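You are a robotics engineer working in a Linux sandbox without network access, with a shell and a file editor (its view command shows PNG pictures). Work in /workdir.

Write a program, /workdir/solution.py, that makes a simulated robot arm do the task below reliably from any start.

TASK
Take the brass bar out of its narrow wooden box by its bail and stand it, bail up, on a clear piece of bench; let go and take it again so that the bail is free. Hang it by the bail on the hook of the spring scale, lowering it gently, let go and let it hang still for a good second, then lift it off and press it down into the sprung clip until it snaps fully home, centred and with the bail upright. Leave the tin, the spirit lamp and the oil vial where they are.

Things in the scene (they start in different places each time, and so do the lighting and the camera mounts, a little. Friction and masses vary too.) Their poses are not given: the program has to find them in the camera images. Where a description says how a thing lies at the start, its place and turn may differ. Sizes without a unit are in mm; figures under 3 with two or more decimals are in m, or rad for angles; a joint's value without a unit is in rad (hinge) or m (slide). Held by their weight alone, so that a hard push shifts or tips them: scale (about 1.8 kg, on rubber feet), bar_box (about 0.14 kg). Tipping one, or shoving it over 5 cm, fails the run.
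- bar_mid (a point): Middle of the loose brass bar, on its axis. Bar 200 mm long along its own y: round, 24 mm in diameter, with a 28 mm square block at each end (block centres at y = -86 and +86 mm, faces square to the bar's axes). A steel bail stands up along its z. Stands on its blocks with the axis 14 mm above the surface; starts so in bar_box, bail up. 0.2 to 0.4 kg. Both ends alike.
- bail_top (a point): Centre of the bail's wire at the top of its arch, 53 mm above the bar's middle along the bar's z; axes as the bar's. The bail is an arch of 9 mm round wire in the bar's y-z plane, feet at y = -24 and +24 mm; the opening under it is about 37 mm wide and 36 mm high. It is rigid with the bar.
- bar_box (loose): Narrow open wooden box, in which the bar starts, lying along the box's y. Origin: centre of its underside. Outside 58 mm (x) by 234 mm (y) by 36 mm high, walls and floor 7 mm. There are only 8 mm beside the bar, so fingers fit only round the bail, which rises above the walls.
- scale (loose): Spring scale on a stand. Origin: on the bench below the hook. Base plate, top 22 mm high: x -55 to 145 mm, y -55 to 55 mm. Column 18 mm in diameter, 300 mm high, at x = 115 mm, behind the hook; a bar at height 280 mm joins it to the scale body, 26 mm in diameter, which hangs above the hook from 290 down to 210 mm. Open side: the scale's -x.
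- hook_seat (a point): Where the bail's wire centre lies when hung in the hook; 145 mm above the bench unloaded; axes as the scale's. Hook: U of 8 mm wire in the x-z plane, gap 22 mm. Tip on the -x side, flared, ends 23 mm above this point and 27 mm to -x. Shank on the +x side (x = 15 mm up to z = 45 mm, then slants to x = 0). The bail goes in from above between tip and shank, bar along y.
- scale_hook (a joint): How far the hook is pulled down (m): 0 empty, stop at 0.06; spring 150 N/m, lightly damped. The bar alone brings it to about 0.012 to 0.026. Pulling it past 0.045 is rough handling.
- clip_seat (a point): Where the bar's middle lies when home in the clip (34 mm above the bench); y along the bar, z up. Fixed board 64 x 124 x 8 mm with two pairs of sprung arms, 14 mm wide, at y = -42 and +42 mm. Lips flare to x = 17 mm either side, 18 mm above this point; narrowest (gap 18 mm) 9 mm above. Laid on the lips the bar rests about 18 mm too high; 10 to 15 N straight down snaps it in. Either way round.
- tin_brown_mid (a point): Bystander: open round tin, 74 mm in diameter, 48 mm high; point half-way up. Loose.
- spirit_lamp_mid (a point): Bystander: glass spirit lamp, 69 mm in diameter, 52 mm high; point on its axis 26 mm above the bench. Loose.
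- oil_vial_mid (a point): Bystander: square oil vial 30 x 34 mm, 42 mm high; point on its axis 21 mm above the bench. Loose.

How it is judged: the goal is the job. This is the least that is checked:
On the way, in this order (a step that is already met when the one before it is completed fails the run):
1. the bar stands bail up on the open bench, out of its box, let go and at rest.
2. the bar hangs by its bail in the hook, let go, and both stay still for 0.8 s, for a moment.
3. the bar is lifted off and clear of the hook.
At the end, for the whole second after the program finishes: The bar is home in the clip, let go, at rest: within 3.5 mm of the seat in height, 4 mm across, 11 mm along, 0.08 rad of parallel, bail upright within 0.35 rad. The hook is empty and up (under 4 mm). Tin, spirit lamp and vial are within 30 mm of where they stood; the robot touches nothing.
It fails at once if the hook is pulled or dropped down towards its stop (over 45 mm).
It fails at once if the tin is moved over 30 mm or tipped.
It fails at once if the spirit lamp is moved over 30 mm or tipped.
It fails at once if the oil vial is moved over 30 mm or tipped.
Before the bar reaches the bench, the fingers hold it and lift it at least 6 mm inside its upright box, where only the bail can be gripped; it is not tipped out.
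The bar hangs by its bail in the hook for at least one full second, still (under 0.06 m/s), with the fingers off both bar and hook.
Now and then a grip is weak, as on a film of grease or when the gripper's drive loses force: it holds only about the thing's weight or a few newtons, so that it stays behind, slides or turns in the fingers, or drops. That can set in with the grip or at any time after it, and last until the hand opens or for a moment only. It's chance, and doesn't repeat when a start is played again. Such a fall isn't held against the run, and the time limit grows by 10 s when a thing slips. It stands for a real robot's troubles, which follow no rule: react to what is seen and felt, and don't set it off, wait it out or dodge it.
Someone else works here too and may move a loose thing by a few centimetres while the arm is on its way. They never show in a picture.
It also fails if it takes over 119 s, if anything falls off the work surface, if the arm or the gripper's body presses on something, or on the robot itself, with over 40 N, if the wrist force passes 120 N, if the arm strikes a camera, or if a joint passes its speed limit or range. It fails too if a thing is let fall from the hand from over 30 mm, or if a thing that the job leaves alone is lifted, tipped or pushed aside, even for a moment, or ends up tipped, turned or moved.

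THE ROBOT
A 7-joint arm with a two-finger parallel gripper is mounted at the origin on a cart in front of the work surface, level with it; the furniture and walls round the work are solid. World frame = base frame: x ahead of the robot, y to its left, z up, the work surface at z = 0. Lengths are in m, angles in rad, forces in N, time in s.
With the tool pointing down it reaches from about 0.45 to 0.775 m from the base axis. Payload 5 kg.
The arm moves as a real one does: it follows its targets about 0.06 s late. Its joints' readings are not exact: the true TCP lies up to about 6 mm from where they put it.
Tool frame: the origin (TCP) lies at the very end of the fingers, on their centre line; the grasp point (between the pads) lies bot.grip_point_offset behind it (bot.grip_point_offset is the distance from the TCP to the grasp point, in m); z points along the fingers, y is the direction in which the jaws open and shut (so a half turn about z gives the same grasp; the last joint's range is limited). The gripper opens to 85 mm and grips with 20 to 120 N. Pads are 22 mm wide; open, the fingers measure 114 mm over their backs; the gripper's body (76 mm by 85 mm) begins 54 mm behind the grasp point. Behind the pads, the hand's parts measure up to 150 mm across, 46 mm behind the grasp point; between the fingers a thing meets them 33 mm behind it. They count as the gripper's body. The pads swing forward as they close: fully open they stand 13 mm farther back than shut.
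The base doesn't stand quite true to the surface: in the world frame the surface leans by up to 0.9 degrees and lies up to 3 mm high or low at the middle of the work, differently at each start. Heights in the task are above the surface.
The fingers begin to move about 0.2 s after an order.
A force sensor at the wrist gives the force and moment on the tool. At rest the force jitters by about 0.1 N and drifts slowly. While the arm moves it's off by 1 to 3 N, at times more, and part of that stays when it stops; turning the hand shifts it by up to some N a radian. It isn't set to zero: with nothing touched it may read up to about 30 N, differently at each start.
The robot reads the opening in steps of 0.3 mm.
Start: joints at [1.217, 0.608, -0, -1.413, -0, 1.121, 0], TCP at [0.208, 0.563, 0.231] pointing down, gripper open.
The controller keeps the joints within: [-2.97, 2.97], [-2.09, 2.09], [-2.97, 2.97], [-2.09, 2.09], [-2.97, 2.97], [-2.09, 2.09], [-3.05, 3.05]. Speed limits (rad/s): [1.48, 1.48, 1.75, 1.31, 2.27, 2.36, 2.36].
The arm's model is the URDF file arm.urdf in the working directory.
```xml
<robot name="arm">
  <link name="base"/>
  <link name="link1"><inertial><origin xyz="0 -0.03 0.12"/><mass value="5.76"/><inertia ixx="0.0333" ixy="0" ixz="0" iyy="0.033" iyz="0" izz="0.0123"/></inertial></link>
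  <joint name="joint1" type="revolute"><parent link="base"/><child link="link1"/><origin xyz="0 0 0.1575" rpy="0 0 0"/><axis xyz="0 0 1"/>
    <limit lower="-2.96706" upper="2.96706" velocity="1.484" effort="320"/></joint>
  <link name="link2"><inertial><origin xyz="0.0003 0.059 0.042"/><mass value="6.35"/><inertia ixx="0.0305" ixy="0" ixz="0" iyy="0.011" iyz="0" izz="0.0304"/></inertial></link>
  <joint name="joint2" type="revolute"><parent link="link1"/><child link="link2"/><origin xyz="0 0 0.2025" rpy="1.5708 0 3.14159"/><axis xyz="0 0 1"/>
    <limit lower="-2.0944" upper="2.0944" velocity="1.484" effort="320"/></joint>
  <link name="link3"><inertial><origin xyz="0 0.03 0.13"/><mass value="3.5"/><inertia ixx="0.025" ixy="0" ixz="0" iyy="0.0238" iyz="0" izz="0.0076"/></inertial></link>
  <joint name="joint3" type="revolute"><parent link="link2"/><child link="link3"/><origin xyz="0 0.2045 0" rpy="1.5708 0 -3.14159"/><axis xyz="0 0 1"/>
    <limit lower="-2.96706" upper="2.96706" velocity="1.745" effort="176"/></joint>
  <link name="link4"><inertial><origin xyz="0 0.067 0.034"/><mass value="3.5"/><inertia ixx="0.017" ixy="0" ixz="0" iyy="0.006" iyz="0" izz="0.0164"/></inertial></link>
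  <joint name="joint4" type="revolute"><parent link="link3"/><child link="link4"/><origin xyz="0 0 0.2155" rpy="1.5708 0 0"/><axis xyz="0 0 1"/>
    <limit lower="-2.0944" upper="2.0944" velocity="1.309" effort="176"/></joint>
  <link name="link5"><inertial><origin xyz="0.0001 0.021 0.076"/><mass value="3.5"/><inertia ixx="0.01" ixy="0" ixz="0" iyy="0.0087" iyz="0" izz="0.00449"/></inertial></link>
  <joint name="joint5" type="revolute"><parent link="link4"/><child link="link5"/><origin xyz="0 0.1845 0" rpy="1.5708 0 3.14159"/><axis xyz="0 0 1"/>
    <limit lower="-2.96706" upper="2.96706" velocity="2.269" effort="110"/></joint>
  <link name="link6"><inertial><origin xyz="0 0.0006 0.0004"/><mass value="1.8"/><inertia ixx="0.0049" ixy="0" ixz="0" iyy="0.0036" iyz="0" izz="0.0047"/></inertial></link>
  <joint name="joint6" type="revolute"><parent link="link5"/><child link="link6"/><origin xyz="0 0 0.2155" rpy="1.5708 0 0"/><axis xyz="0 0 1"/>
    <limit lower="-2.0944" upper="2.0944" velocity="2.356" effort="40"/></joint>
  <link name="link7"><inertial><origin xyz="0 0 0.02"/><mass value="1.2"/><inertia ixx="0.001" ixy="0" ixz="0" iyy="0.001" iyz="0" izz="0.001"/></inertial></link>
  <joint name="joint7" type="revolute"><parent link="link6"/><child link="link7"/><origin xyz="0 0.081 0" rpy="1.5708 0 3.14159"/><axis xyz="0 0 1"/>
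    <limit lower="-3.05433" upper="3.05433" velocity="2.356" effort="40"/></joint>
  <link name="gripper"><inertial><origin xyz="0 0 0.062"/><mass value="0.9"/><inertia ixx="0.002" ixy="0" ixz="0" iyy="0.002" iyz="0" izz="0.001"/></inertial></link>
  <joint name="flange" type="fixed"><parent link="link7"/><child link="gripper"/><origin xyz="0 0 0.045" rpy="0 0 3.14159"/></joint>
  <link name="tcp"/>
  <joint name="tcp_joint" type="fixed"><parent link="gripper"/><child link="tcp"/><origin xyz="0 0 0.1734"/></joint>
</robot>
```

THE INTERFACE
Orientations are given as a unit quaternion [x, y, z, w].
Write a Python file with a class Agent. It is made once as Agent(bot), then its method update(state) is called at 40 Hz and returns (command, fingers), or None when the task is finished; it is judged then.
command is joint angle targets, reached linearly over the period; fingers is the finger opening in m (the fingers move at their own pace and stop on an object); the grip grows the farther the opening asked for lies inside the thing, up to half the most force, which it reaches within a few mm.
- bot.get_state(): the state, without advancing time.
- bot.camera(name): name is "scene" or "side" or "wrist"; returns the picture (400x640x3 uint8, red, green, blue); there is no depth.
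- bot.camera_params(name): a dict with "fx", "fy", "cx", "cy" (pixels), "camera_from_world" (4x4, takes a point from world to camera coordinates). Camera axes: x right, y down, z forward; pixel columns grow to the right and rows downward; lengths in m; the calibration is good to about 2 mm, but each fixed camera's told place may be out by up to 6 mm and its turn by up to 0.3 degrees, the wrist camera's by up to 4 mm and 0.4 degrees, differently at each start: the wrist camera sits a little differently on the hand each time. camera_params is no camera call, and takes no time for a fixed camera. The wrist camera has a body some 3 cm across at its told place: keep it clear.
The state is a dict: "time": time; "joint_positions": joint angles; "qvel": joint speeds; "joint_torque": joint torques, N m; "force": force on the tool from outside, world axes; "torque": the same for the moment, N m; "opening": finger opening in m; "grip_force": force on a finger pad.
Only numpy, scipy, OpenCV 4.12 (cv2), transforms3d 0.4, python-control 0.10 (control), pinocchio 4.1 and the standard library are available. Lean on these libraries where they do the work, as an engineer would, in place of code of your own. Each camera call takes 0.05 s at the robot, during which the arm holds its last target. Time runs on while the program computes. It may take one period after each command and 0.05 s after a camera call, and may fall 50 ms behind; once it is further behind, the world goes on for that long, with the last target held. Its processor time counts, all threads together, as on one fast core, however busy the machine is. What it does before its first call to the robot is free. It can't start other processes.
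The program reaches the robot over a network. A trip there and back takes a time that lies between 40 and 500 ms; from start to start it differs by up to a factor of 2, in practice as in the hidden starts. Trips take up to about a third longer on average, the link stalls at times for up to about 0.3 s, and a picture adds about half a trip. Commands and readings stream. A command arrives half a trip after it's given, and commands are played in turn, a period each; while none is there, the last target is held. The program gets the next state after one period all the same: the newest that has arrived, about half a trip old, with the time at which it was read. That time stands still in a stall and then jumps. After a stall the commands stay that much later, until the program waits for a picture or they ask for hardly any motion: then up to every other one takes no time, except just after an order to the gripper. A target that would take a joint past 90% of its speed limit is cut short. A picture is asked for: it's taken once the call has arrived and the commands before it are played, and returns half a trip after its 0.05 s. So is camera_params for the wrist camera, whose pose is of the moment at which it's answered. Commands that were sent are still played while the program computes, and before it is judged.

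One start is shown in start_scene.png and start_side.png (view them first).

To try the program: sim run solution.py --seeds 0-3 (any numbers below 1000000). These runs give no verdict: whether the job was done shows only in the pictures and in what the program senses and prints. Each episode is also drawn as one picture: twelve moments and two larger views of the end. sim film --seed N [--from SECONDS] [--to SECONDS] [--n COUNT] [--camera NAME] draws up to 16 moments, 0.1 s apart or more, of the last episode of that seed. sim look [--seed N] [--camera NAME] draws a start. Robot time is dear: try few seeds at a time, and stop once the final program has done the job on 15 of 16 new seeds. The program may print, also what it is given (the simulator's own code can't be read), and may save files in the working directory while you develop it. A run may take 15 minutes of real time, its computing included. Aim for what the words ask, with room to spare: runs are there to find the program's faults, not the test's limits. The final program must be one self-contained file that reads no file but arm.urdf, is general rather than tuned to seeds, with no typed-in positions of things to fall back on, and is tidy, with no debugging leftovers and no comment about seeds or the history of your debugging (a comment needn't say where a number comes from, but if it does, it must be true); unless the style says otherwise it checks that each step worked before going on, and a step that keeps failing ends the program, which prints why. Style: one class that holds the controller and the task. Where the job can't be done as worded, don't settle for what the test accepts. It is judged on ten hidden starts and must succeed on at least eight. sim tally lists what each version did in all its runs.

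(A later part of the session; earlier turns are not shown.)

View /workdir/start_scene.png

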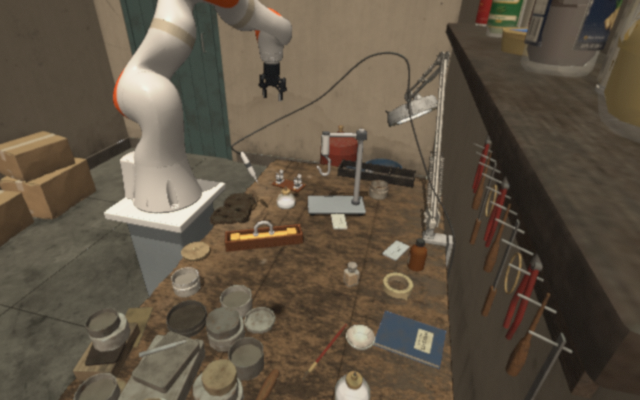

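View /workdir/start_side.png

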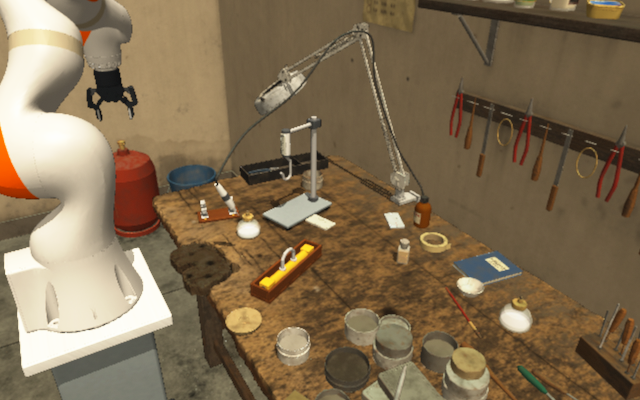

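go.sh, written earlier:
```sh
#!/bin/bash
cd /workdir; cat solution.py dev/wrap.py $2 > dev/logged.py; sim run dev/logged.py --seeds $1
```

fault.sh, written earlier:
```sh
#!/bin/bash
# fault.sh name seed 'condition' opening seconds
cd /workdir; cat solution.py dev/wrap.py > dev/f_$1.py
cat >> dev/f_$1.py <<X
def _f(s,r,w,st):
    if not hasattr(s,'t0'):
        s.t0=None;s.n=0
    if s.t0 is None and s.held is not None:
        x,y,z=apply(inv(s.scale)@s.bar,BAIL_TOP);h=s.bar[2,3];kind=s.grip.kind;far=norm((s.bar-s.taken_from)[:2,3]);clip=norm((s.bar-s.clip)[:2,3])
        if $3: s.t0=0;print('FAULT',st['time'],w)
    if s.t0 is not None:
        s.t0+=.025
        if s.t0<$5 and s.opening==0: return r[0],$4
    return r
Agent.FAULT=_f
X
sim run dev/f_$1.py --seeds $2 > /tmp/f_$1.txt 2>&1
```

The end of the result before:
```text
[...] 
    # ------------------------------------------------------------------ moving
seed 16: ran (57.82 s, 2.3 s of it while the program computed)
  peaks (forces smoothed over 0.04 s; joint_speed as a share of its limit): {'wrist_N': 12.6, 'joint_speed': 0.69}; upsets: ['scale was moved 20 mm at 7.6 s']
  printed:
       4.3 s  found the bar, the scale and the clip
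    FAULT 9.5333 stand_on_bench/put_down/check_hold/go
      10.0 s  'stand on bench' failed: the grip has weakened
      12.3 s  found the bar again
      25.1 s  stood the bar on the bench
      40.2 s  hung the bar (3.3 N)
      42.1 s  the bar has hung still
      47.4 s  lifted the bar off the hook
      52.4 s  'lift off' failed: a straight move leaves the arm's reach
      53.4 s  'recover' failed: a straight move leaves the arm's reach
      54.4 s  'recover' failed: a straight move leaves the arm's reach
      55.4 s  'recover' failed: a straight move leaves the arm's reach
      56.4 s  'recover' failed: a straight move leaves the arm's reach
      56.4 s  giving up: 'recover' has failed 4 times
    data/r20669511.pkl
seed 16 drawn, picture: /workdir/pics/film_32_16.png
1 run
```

```bash
cd /workdir && cat -n solution.py | sed -n 1,520p
```

```bash
cd /workdir && cat -n solution.py | sed -n 520,1100p
```

```bash
cd /workdir && ls dev data | head -100; cat dev/go.sh dev/fault.sh dev/ed.py dev/show.py; python dev/show.py phases r20669511; cat /tmp/f_*.txt | tail -40
```

```text
     1	"""Takes a brass bar from its box, weighs it on a spring scale and presses it into a clip.
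     2	
     3	Everything is found with the wrist camera: a colour template gives the rough place, and a
     4	solid model is then fitted to the edges in the picture. Each thing is measured again from
     5	close by just before it is touched, so that the arm's own errors cancel.
     6	
     7	The bar is held by its bail wherever it has to be balanced (out of the box, into the clip)
     8	and by an end block at the scale, with the hand leaning away from the scale's body. It is
     9	stood on the bench to change between the two grips.
    10	
    11	Poses are 4x4 matrices in metres. Shapes are written in millimetres.
    12	"""
    13	import itertools
    14	from collections import Counter, deque
    15	from types import SimpleNamespace
    16	
    17	import cv2
    18	import numpy as np
    19	import pinocchio as pin
    20	from numpy.linalg import inv, norm
    21	from scipy.spatial.distance import cdist
    22	from scipy.spatial.transform import Rotation
    23	
    24	MM = 1e-3
    25	PERIOD = 0.025
    26	UP = np.array([0.0, 0.0, 1.0])
    27	
    28	
    29	def frame(xyz=(0, 0, 0), rotvec=(0, 0, 0)):
    30	    pose = np.eye(4)
    31	    pose[:3, :3] = pin.exp3(np.asarray(rotvec, float))
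    32	    pose[:3, 3] = xyz
    33	    return pose
    34	
    35	
    36	def apply(pose, points):
    37	    return np.asarray(points) @ pose[:3, :3].T + pose[:3, 3]
    38	
    39	
    40	def raised(pose, height):
    41	    return frame(height * UP) @ pose
    42	
    43	
    44	def backed(tool, distance):
    45	    return tool @ frame((0, 0, -distance))
    46	
    47	
    48	def hand_pose(xyz, heading, lean=0.0):
    49	    """Fingers down, camera side towards `heading`, fingertips swung that way by `lean`."""
    50	    return frame(xyz, heading * UP) @ frame(rotvec=(0, -lean, 0)) @ frame(rotvec=(np.pi, 0, 0))
    51	
    52	
    53	def gap(a, b):
    54	    """Distance and angle between two poses."""
    55	    return norm(a[:3, 3] - b[:3, 3]), norm(pin.log3(a[:3, :3].T @ b[:3, :3]))
    56	
    57	
    58	def azimuth(vector):
    59	    return np.arctan2(vector[1], vector[0])
    60	
    61	
    62	def yaw_of(pose):
    63	    return azimuth(pose[:3, 1]) - np.pi / 2
    64	
    65	
    66	def wrap(angle):
    67	    return (angle + np.pi) % (2 * np.pi) - np.pi
    68	
    69	
    70	def ramp(x, zero, one):
    71	    return np.clip((x - zero) / (one - zero), 0, 1)
    72	
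    73	
    74	def box(xs, ys, zs):
    75	    return np.array(list(itertools.product(xs, ys, zs))) * MM
    76	
    77	
    78	def bevelled(sides, bevel):
    79	    """A box, given by its (low, high) sides, with its edges taken off."""
    80	    return np.vstack([box(*[(low, high) if i == axis else (low + bevel, high - bevel)
    81	                            for i, (low, high) in enumerate(sides)]) for axis in range(3)])
    82	
    83	
    84	def rod(a, b, radius):
    85	    a, b = np.array(a, float), np.array(b, float)
    86	    turn = np.linspace(0, 2 * np.pi, 24, endpoint=False)
    87	    ring = radius * np.c_[np.cos(turn), np.sin(turn)] @ np.linalg.svd((b - a)[None])[2][1:]
    88	    return np.vstack([a + ring, b + ring]) * MM
    89	
    90	
    91	def wire(line, radius):
    92	    ball = radius * Rotation.create_group("I").apply([0.25, 0.12, 0.961])
    93	    return [np.vstack([rod(a, b, radius), (a + ball) * MM, (b + ball) * MM])
    94	            for a, b in zip(line, line[1:])]
    95	
    96	
    97	def made_of(material, solids):
    98	    return [(material, solid) for solid in solids]
    99	
   100	
   101	# A model is a list of convex solids, those that cover others from above coming later.
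   102	# VAGUE solids hide what is behind them, but their own outline is not fitted.
   103	BRASS, WOOD, STEEL, PLATE, RUBBER, VAGUE = range(1, 7)
   104	BAIL_TOP = np.array([0, 0, 0.053])
   105	BAR = (made_of(BRASS, [rod((0, -72, 0), (0, 72, 0), 12)]
   106	               + [bevelled([(-14, 14), (y - 14, y + 14), (-14, 14)], 2) for y in (-86, 86)])
   107	       + made_of(VAGUE, [rod((0, y, 9), (0, y, 16), 8) for y in (-24, 24)])
   108	       + made_of(STEEL, wire([(0, -24, 14), (0, -23.2, 37), (0, -13.8, 49.5), (0, 0, 53),
   109	                              (0, 13.8, 49.5), (0, 23.2, 37), (0, 24, 14)], 4.5)))
   110	STAND = (made_of(PLATE, [bevelled([(-55, 145), (-55, 55), (14, 22)], 4)])
   111	         + made_of(VAGUE, [rod((115, 0, 22), (115, 0, 36), 15)])
   112	         + made_of(STEEL, [rod((115, 0, z), (115, 0, z + 57), 9) for z in (36, 93, 150, 207)]))
   113	HOOK = made_of(STEEL, wire(
   114	    [(0, 0, 205), (15, 0, 190)]
   115	    + [(15 * np.cos(a), 0, 151.5 - 15 * np.sin(a)) for a in np.linspace(0, np.pi, 7)]
   116	    + [(-15, 0, 154), (-23, 0, 164)], 4))
   117	SCALE_HEAD = made_of(VAGUE, [rod((0, 0, 208), (0, 0, 292), 15), rod((0, 0, 280), (115, 0, 280), 9),
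   118	                             box((100, 130), (-15, 15), (262, 302))])
   119	SCALE = STAND + HOOK + SCALE_HEAD
   120	CLIP = (made_of(WOOD, [bevelled([(-32, 32), (-62, 62), (-34, -26)], 2)])
   121	        + made_of(VAGUE, [box((-20, 20), (33 * s, 51 * s), (-26, 19)) for s in (-1, 1)]))
   122	
   123	# What a thing looks like from above: its material, and the size and middle of that patch.
   124	BAR_PATCH = (BRASS, (0.028, 0.200), (0, 0, 0.004))
   125	SCALE_PATCH = (PLATE, (0.200, 0.110), (0.045, 0, 0.022))
   126	CLIP_PATCH = (WOOD, (0.064, 0.124), (0, 0, -0.026))
   127	
   128	# Balls (x, y, z, radius) for keeping clear of things.
   129	BAR_BALLS = np.array([(0, y, 0, 18) for y in np.linspace(-88, 88, 8)] + [(0, 0, 36, 24)]) * MM
   130	SCALE_BALLS = np.array([(115, 0, z, 16) for z in range(40, 300, 23)]
   131	                       + [(x, 0, 282, 16) for x in range(0, 115, 23)]
   132	                       + [(0, 0, z, 17) for z in range(195, 280, 21)]
   133	                       + [(-5, 0, 155, 25), (8, 0, 180, 14)]) * MM
   134	
   135	# Heights above the bench.
   136	AXIS_HEIGHT, IN_BOX_HEIGHT, CLIP_HEIGHT, SEAT_HEIGHT = 0.014, 0.021, 0.034, 0.145
   137	CARRY_HEIGHT = 0.115
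   138	LIPS_HEIGHT = 0.0185    # of the bar above its seat, when it lies on the clip's lips
   139	SPRING = 150.0
   140	BAR_WEIGHTS = (1.9, 4.0)
   141	
   142	# Forces: the least of a firm grip, and the most the hand may meet on a free or a delicate move.
   143	FIRM_GRIP, BUMP, GENTLE = 25.0, 22.0, 6.0
   144	
   145	# The bail's way into the hook: x and z of its wire in the scale's frame, and how far it
   146	# leans towards the hook. The lean keeps the bar from under the hook while the tip passes.
   147	HOOK_WAY = [(-0.095, 0.180, 0.28), (-0.050, 0.180, 0.28), (-0.023, 0.180, 0.28),
   148	            (-0.013, 0.176, 0.28), (-0.004, 0.166, 0.20), (0.0, 0.152, 0.0)]
   149	
   150	# Where to look for a bar that has slipped: slid out along the fingers, turned about the jaws' axis.
   151	SLIPS = ([(slide, 0) for slide in (-0.02, -0.01, 0.016)]
   152	         + list(itertools.product((0, 0.009), (0, -0.15, 0.15, -0.3, 0.3, -0.5, -0.7, -0.9))))
   153	
   154	
   155	def make_grips(kind, width, opening, tools):
   156	    """Ways to hold the bar: the width held, the opening beforehand, the tool's pose in the bar's frame."""
   157	    return [SimpleNamespace(kind=kind, width=width, opening=opening, tool=tool) for tool in tools]
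   158	
   159	
   160	def block_grips(*leans):
   161	    """On either end block, from any side, as deep as the bench lets the leaning pads go."""
   162	    tools = []
   163	    for lean, end, side in itertools.product(leans, (-1, 1), range(4)):
   164	        z = 0.011 * np.sin(lean) - 0.0095
   165	        tools.append(frame(rotvec=(0, side * np.pi / 2, 0))
   166	                     @ hand_pose((0, -end * (0.086 + z * np.tan(lean)), z), end * np.pi / 2, lean))
   167	    return make_grips("block", 0.028, 0.062, tools)
   168	
   169	
   170	def leg_grips():
   171	    """Across the bail's legs, half-way between two faces of the bar: turns a bar on its side upright."""
   172	    tools = [frame(rotvec=side * UP) @ frame((0.011 * np.sin(lean) - 0.0105, 0, 0.028), (0, np.pi / 2 - lean, 0))
   173	             @ hand_pose((0, 0, -0.004), flip)
   174	             for lean, side, flip in itertools.product((0.75, 0.55), (0, np.pi), (0, np.pi))]
   175	    return make_grips("legs", 0.055, 0.085, tools)
   176	
   177	
   178	# The first two do the job; the others are for a bar that has fallen.
   179	GRIPS = {"bail": make_grips("bail", 0.009, 0.050, [hand_pose((0, 0, 0.033), s * np.pi / 2) for s in (-1, 1)]),
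   180	         "block": block_grips(0.52), "legs": leg_grips(), "other block": block_grips(0.1, 0.8)}
   181	
   182	# The arm. Joint 3 stays at zero, which keeps the elbow up.
   183	JOINT_RANGE = np.array([2.97, 2.09, 2.97, 2.09, 2.97, 2.09, 3.05]) - 0.04
   184	JOINT_SPEED = 0.68 * np.array([1.48, 1.48, 1.75, 1.31, 2.27, 2.36, 2.36])
   185	USED_JOINTS = [0, 1, 3, 4, 5, 6]
   186	SHOULDER, WRIST = np.array([0, 0, 0.36]), np.array([0, 0, -0.2994])
   187	WRIST_REACH = (0.425, 0.79)
   188	ARM_STIFFNESS = 35000.0
   189	FREE_SPEED, CARRY_SPEED, NEAR_SPEED, HOOK_SPEED = 0.55, 0.35, 0.15, 0.06
   190	
   191	# The map of the bench: a grid over the arm's reach, with obstacles at a few heights.
   192	CELL = 0.004
   193	MAP_X, MAP_Y = np.arange(0.20, 0.95, CELL), np.arange(-0.60, 0.60, CELL)
   194	MAP_LEVELS = np.array([0.0, 0.015, 0.030, 0.045, 0.060])
   195	NEAREST = 0.37    # the survey sees too little of the bench nearer to the base than this
   196	
   197	TRIES = 4
   198	
   199	
   200	class Agent:
   201	    """Each action is a generator that yields once per control period.
   202	
   203	    An action that did not work raises RuntimeError; `work` then finds the bar again and
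   204	    goes on from where it is.
   205	    """
   206	
   207	    def __init__(self, bot):
   208	        self.model = pin.buildModelFromUrdf("arm.urdf")
   209	        self.data = self.model.createData()
   210	        self.tcp = self.model.getFrameId("tcp")
   211	
   212	        self.bot = bot
   213	        self.state = bot.get_state()
   214	        self.recent = deque([self.state], maxlen=8)
   215	        self.q = np.array(self.state["joint_positions"], float)
   216	        self.opening = 0.085
   217	        self.route = []
   218	
   219	        camera = bot.camera_params("wrist")
   220	        self.focal = np.array([camera["fx"], camera["fy"]])
   221	        self.centre = np.array([camera["cx"], camera["cy"]])
   222	        self.mount = inv(self.fk(self.q)) @ inv(camera["camera_from_world"])
   223	
   224	        self.bar = self.scale = self.clip = None
   225	        self.obstacles = self.distances = None
   226	        self.bench_samples = []
   227	        self.bench_point, self.bench_slope = np.zeros(3), np.zeros(2)
   228	        self.grip = self.held = None    # the last grip taken; the bar's pose in the hand, if held
   229	        self.firm = False               # whether the fingers have kept their force since closing
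   230	        self.taken_from = None
   231	        self.weight = np.mean(BAR_WEIGHTS)
   232	        self.stood = self.weighed = self.home = False
   233	        self.task = self.work()
   234	
   235	    def update(self, state):
   236	        self.state = state
   237	        self.recent.append(state)
   238	        try:
   239	            next(self.task)
   240	        except StopIteration:
   241	            return None
   242	        return self.q, self.opening
   243	
   244	    def say(self, text):
   245	        print(f"{self.state['time']:6.1f} s  {text}")
   246	
   247	    # ------------------------------------------------------------------ the task
   248	
   249	    def work(self):
   250	        tries = Counter()
   251	        trouble = None
   252	        while not self.home:
   253	            step = self.recover if trouble and self.distances is not None else self.next_step()
   254	            name = step.__name__.replace("_", " ")
   255	            tries[name] += 1
   256	            if tries[name] > 2 * TRIES:
   257	                self.say(f"giving up: '{name}' is needed again and again")
   258	                return
   259	            try:
   260	                yield from step()
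   261	                trouble = None
   262	            except RuntimeError as error:
   263	                trouble, self.route = error, []
   264	                tries[name, "failed"] += 1
   265	                self.say(f"'{name}' failed: {trouble}")
   266	                if tries[name, "failed"] == TRIES:
   267	                    self.say(f"giving up: '{name}' has failed {TRIES} times")
   268	                    return
   269	        self.say("done: the bar has been weighed and is home in the clip")
   270	
   271	    def next_step(self):
   272	        if self.distances is None:
   273	            return self.survey
   274	        if self.on_hook():
   275	            return self.lift_off if self.weighed else self.let_hang
   276	        if self.bar[2, 2] > 0.85:
   277	            if self.weighed and self.usable_grips("bail"):
   278	                return self.press_into_clip
   279	            if self.stood and not self.weighed and self.usable_grips("block"):
   280	                return self.hang
   281	        return self.stand_on_bench
   282	
   283	    def bail_at_scale(self):
   284	        return apply(inv(self.scale) @ self.bar, BAIL_TOP)
   285	
   286	    def on_hook(self):
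   287	        """A loose bar this high up near the hook can only be hanging, even if the scale has moved."""
   288	        x, y, z = self.bail_at_scale()
   289	        return np.hypot(x, y) < (0.06 if self.held is None else 0.022) and z > 0.1
   290	
   291	    def survey(self):
   292	        """Sweeps over the bench; finds the things and the free space."""
   293	        self.opening = 0.085
   294	        views = []
   295	        for bearing in (0.5, 0.17, -0.16, -0.49):
   296	            self.plan_joints(self.ik(self.overview(bearing)))
   297	            views.append((yield from self.look()))
   298	        self.calibrate_mount(views)
   299	
   300	        rough = (0.01, 0.01, 0.01, 0.015, 0.015, 0.1)
   301	        guess = self.match(SCALE_PATCH, views, frame())
   302	        turned = guess @ frame((2 * SCALE_PATCH[2][0], 0, 0), np.pi * UP)
   303	        self.scale = self.best_fit("scale", SCALE, [guess, turned], views, rough, 0.35)
   304	        for view in views:
   305	            view.cover.append((SCALE, self.scale))
   306	        guess = self.match(BAR_PATCH, views, frame(IN_BOX_HEIGHT * UP))
   307	        self.bar = self.best_fit("bar", BAR, [guess], views, rough, 0.3)
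   308	        box_outline = made_of(VAGUE, [box((-38, 38), (-128, 128), (-21, 15))])
   309	        outside_box = [SimpleNamespace(**{**vars(v), "cover": v.cover + [(box_outline, self.bar)]}) for v in views]
   310	        guess = self.match(CLIP_PATCH, outside_box, frame(CLIP_HEIGHT * UP))
   311	        self.clip = self.best_fit("clip", CLIP, [guess], views, rough, 0.3)
   312	
   313	        # Heights found from so far up are worse than the known ones.
   314	        self.scale, self.bar, self.clip = (
   315	            frame((*pose[:2, 3], height), yaw_of(pose) * UP)
   316	            for pose, height in ((self.scale, 0), (self.bar, IN_BOX_HEIGHT), (self.clip, CLIP_HEIGHT)))
   317	        self.map_bench(views)
   318	        self.say("found the bar, the scale and the clip")
   319	
   320	    def stand_on_bench(self):
   321	        """Moves the bar from the box, or from where it fell, to a clear piece of bench."""
   322	        options = (grip for kind in ("bail", "legs", "block", "other block") for grip in self.usable_grips(kind))
   323	        grip = next((grip for grip in options if self.find_spot(grip) is not None), None)
   324	        if grip is None:
   325	            raise RuntimeError("no grip both gets at the bar and can put it on clear bench")
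   326	        yield from self.take(grip)
   327	        self.plan_lift()
   328	        yield from self.put_down()
   329	
   330	    def hang(self):
   331	        yield from self.take(self.usable_grips("block")[0])
   332	        self.plan_lift()
   333	        side = self.choose_side()
   334	        for stop in HOOK_WAY[:2]:
   335	            for _ in range(TRIES):
   336	                self.plan_travel(self.hook_pose(side, *stop))
   337	                view = yield from self.check_hold()
   338	                if self.see_scale(view) < 0.012:
   339	                    break
   340	            else:
   341	                raise RuntimeError("the scale does not stay in place")
   342	        for stop in HOOK_WAY[1:]:
   343	            self.plan_line(self.hook_pose(side, *stop), HOOK_SPEED)
   344	        if self.see_scale((yield from self.check_hold(GENTLE))) > 0.008:
   345	            raise RuntimeError("the scale has moved")
   346	        loaded = yield from self.feel()
   347	        self.plan_line(self.hook_pose(side, 0, SEAT_HEIGHT - self.sag() + 0.003, 0), 0.025)
   348	        view = yield from self.check_hold(GENTLE)
   349	        if self.hook_stretch(view, self.sag()) < 0.4 * self.sag():
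   350	            raise RuntimeError("the hook has not taken the bar")
   351	        # Let go only when the spring carries the whole weight, so that the bar does not bounce.
   352	        still_carried = self.weight - ((yield from self.feel()) - loaded)[2]
   353	        self.plan_line(raised(self.fk(self.q), -np.clip(still_carried / SPRING, -0.003, 0.007)), 0.025)
   354	        yield from self.go()
   355	        yield from self.release()
   356	        self.say(f"hung the bar ({self.weight:.1f} N)")
   357	
   358	    def sag(self):
   359	        """How far the bar's weight draws the hook down."""
   360	        return self.weight / SPRING
   361	
   362	    def let_hang(self):
   363	        """Watches the bar until it has hung still for a good second."""
   364	        calm = []
   365	        deadline = self.state["time"] + 10
   366	        while len(calm) < 3 or calm[-1][0] - calm[0][0] < 1.3:
   367	            if self.state["time"] > deadline:
   368	                raise RuntimeError("the bar keeps swinging")
   369	            yield from self.wait(0.15)
   370	            self.see_bar((yield from self.look()))
   371	            if not self.on_hook():
   372	                raise RuntimeError("the bar is not in the hook")
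   373	            marks = apply(self.bar, [(0, 0, 0), BAIL_TOP])
   374	            while any(norm(marks - seen, axis=1).max() > 0.003 for _, seen in calm):
   375	                calm.pop(0)
   376	            calm.append((self.state["time"], marks))
   377	        self.weighed = True
   378	        self.say("the bar has hung still")
   379	
   380	    def lift_off(self):
   381	        options = self.usable_grips("block")
   382	        if not options:
   383	            raise RuntimeError("the hand cannot get at the hanging bar")
   384	        if gap(self.fk(self.q), self.bar @ options[0].tool)[0] < 0.015:
   385	            yield from self.close_on(options[0])
   386	        else:
   387	            yield from self.take(options[0])
   388	        # The hanging bar shows where the hook is now.
   389	        self.scale = self.scale @ frame((*self.bail_at_scale()[:2], 0))
   390	        yield from self.leave_hook()
   391	        self.say("lifted the bar off the hook")
   392	        yield from self.put_down()
   393	
   394	    def leave_hook(self):
   395	        side = self.way_round(self.scale)
   396	        self.plan_line(self.hook_pose(side, *HOOK_WAY[-1]), 0.04)
   397	        self.see_scale((yield from self.check_hold()))
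   398	        for stop in HOOK_WAY[:0:-1]:
   399	            self.plan_line(self.hook_pose(side, *stop), HOOK_SPEED)
   400	        yield from self.go(GENTLE)
   401	        self.plan_line(self.hook_pose(side, *HOOK_WAY[0]), NEAR_SPEED)
   402	        view = yield from self.check_hold()
   403	        if self.hook_stretch(view, 0.013) > 0.004:
   404	            raise RuntimeError("the hook has not come up")
   405	
   406	    def press_into_clip(self):
   407	        yield from self.take(self.usable_grips("bail")[0])
   408	        if gap(self.bar, self.clip)[0] > 0.03:
   409	            self.plan_lift()
   410	            yield from self.carry_to_clip()
   411	            unloaded = yield from self.feel()
   412	            yield from self.press_down(0.02, 5, unloaded, lead=0.002)
   413	            self.clip = raised(self.clip, np.clip(self.bar[2, 3] - LIPS_HEIGHT - self.clip[2, 3], -0.008, 0.008))
   414	            self.plan_line(raised(self.seat(), 0.005) @ inv(self.held), 0.03)
   415	        else:
   416	            unloaded = yield from self.feel()
   417	            self.plan_line(raised(self.seat(), self.bar[2, 3] - self.clip[2, 3]) @ inv(self.held), 0.03)
   418	        yield from self.go(force_limit=35)
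   419	        yield from self.press_down(self.bar[2, 3] - self.clip[2, 3] + 0.008, 24, unloaded)
   420	        yield from self.release()
   421	        self.plan_line(backed(self.fk(self.q), 0.085), CARRY_SPEED)
   422	        view = yield from self.look()
   423	        self.see_bar(view)
   424	        view.cover.append((BAR, self.bar))
   425	        self.clip = self.best_fit("clip", CLIP, [self.clip], [view], (0.002, 0.002, 0.0002, 0.005, 0.005, 0.02), 0.3)
   426	        offset = inv(self.seat()) @ self.bar
   427	        x, y, z = offset[:3, 3]
   428	        self.say(f"the bar lies {x / MM:.1f} mm across, {y / MM:.1f} mm along and {z / MM:.1f} mm above the seat")
   429	        # Below the narrowest point, 9 mm up, the clip draws the bar home by itself.
   430	        if abs(x) > 0.004 or abs(y) > 0.009 or z > 0.007 or offset[1, 1] < np.cos(0.07) or offset[2, 2] < np.cos(0.3):
   431	            raise RuntimeError("the bar is not home in the clip")
   432	        self.home = True
   433	
   434	    def carry_to_clip(self):
   435	        """Looks at the clip from beside it, where the bar does not hide it, then moves over it."""
   436	        height = CARRY_HEIGHT - CLIP_HEIGHT
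   437	        self.clip = raised(self.clip, self.bench(self.clip[:3, 3]) + CLIP_HEIGHT - self.clip[2, 3])
   438	        lookouts = [self.clip @ frame((x, 0, height), turn * UP) @ inv(self.held) @ frame((-0.03, 0, 0))
   439	                    for turn in (0, np.pi) for x in (-0.085, 0.085)]
   440	        self.plan_travel(self.handiest(lookouts, "over the clip"))
   441	        view = yield from self.check_hold()
   442	        self.clip = self.best_fit("clip", CLIP, [self.clip], [view], (0.01, 0.01, 0.0007, 0.01, 0.01, 0.05), 0.45)
   443	        self.plan_line(raised(self.seat(), height - 0.02) @ inv(self.held), CARRY_SPEED)
   444	        self.plan_line(raised(self.seat(), 0.028) @ inv(self.held), NEAR_SPEED)
   445	        yield from self.check_hold()
   446	
   447	    def way_round(self, pose):
   448	        """The half turn, or none, that brings `pose` nearest to how the bar lies."""
   449	        return 0.0 if self.bar[:3, 1] @ pose[:3, 1] > 0 else np.pi
   450	
   451	    def seat(self):
   452	        return self.clip @ frame(rotvec=self.way_round(self.clip) * UP)
   453	
   454	    def recover(self):
   455	        """Gets the hand empty and clear, then finds the bar."""
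   456	        yield from self.settle()
   457	        view = (yield from self.look()) if self.held is not None and not self.lost() else None
   458	        if view and not self.lost():
   459	            self.see_held(view)
   460	            yield from self.get_rid_of_bar()
   461	        elif self.opening == 0:
   462	            yield from self.release()
   463	        if not self.route:
   464	            self.plan_line(backed(self.fk(self.q), 0.07), NEAR_SPEED, must=False)
   465	        yield from self.search_bar()
   466	
   467	    def get_rid_of_bar(self):
   468	        """Lets go of a bar that is still in the fingers, once something carries it."""
   469	        self.firm = False
   470	        if self.on_hook():
   471	            side = self.way_round(self.scale)
   472	            x, _, z = self.bail_at_scale()
   473	            for stop in HOOK_WAY:
   474	                if stop[0] > x and stop[1] < z:
   475	                    self.plan_line(self.hook_pose(side, *stop), HOOK_SPEED, must=False)
   476	            self.plan_line(self.hook_pose(side, 0, SEAT_HEIGHT - self.sag(), 0), 0.04, must=False)
   477	            yield from self.go(GENTLE)
   478	            view = yield from self.look()
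   479	            view.cover.append((BAR, self.bar))
   480	            if self.hook_stretch(view, self.sag()) > 0.4 * self.sag():
   481	                yield from self.release()
   482	                return
   483	        x, y, z = self.bail_at_scale()
   484	        if abs(x) < 0.07 and abs(y) < 0.08 and z > 0.1:
   485	            self.plan_line(frame(self.scale[:3, 0] * (HOOK_WAY[0][0] - x)) @ self.fk(self.q), HOOK_SPEED)
   486	            yield from self.check_hold(2 * GENTLE)
   487	        if self.grip.kind == "block" and self.bar[2, 1] * np.sign(self.grip.tool[1, 3]) > 0.15:
   488	            yield from self.lay_down()
   489	            return
   490	        for rest in (self.taken_from, raised(self.clip, LIPS_HEIGHT)):
   491	            offset = (self.bar - rest)[:3, 3]
   492	            if norm(offset[:2]) < 0.008:
   493	                self.plan_line(raised(self.fk(self.q), min(0.003 - offset[2], 0)), 0.08)
   494	                yield from self.go()
   495	                yield from self.release()
   496	                return
   497	        yield from self.put_down()
   498	
   499	    def search_bar(self):
   500	        """Finds the bar, lying any way up: from where the hand is, or else in two views from above."""
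   501	        loose = (0.02, 0.02, 0.02, 0.2, 0.4, 0.1)
   502	        rolls = [frame(rotvec=(0, roll, 0)) for roll in (0, -1.0, 1.0, -1.6, 1.6, -2.2, 2.2)]
   503	
   504	        def guesses(views):
   505	            places = [self.match(BAR_PATCH, views, frame(height * UP)) for height in (0.018, 0.04, 0.075)]
   506	            return [place @ roll for place in places for roll in rolls]
   507	
   508	        views = [(yield from self.look())]
   509	        try:
   510	            self.bar = self.best_fit("bar", BAR, [self.bar] + guesses(views), views, loose, 0.72)
   511	        except RuntimeError:
   512	            self.opening = 0.085
   513	            bearing = azimuth(self.bar[:3, 3])
   514	            views = []
   515	            for offset in np.array([0.15, -0.15]) * (1 if self.q[0] > bearing else -1):
   516	                self.plan_travel(self.overview(bearing + offset))
   517	                views.append((yield from self.look()))
   518	                views[-1].cover.append((SCALE_HEAD + STAND[2:], self.scale))
   519	            self.bar = self.best_fit("bar", BAR, guesses(views), views, loose, 0.4)
   520	        self.say("found the bar again")
```

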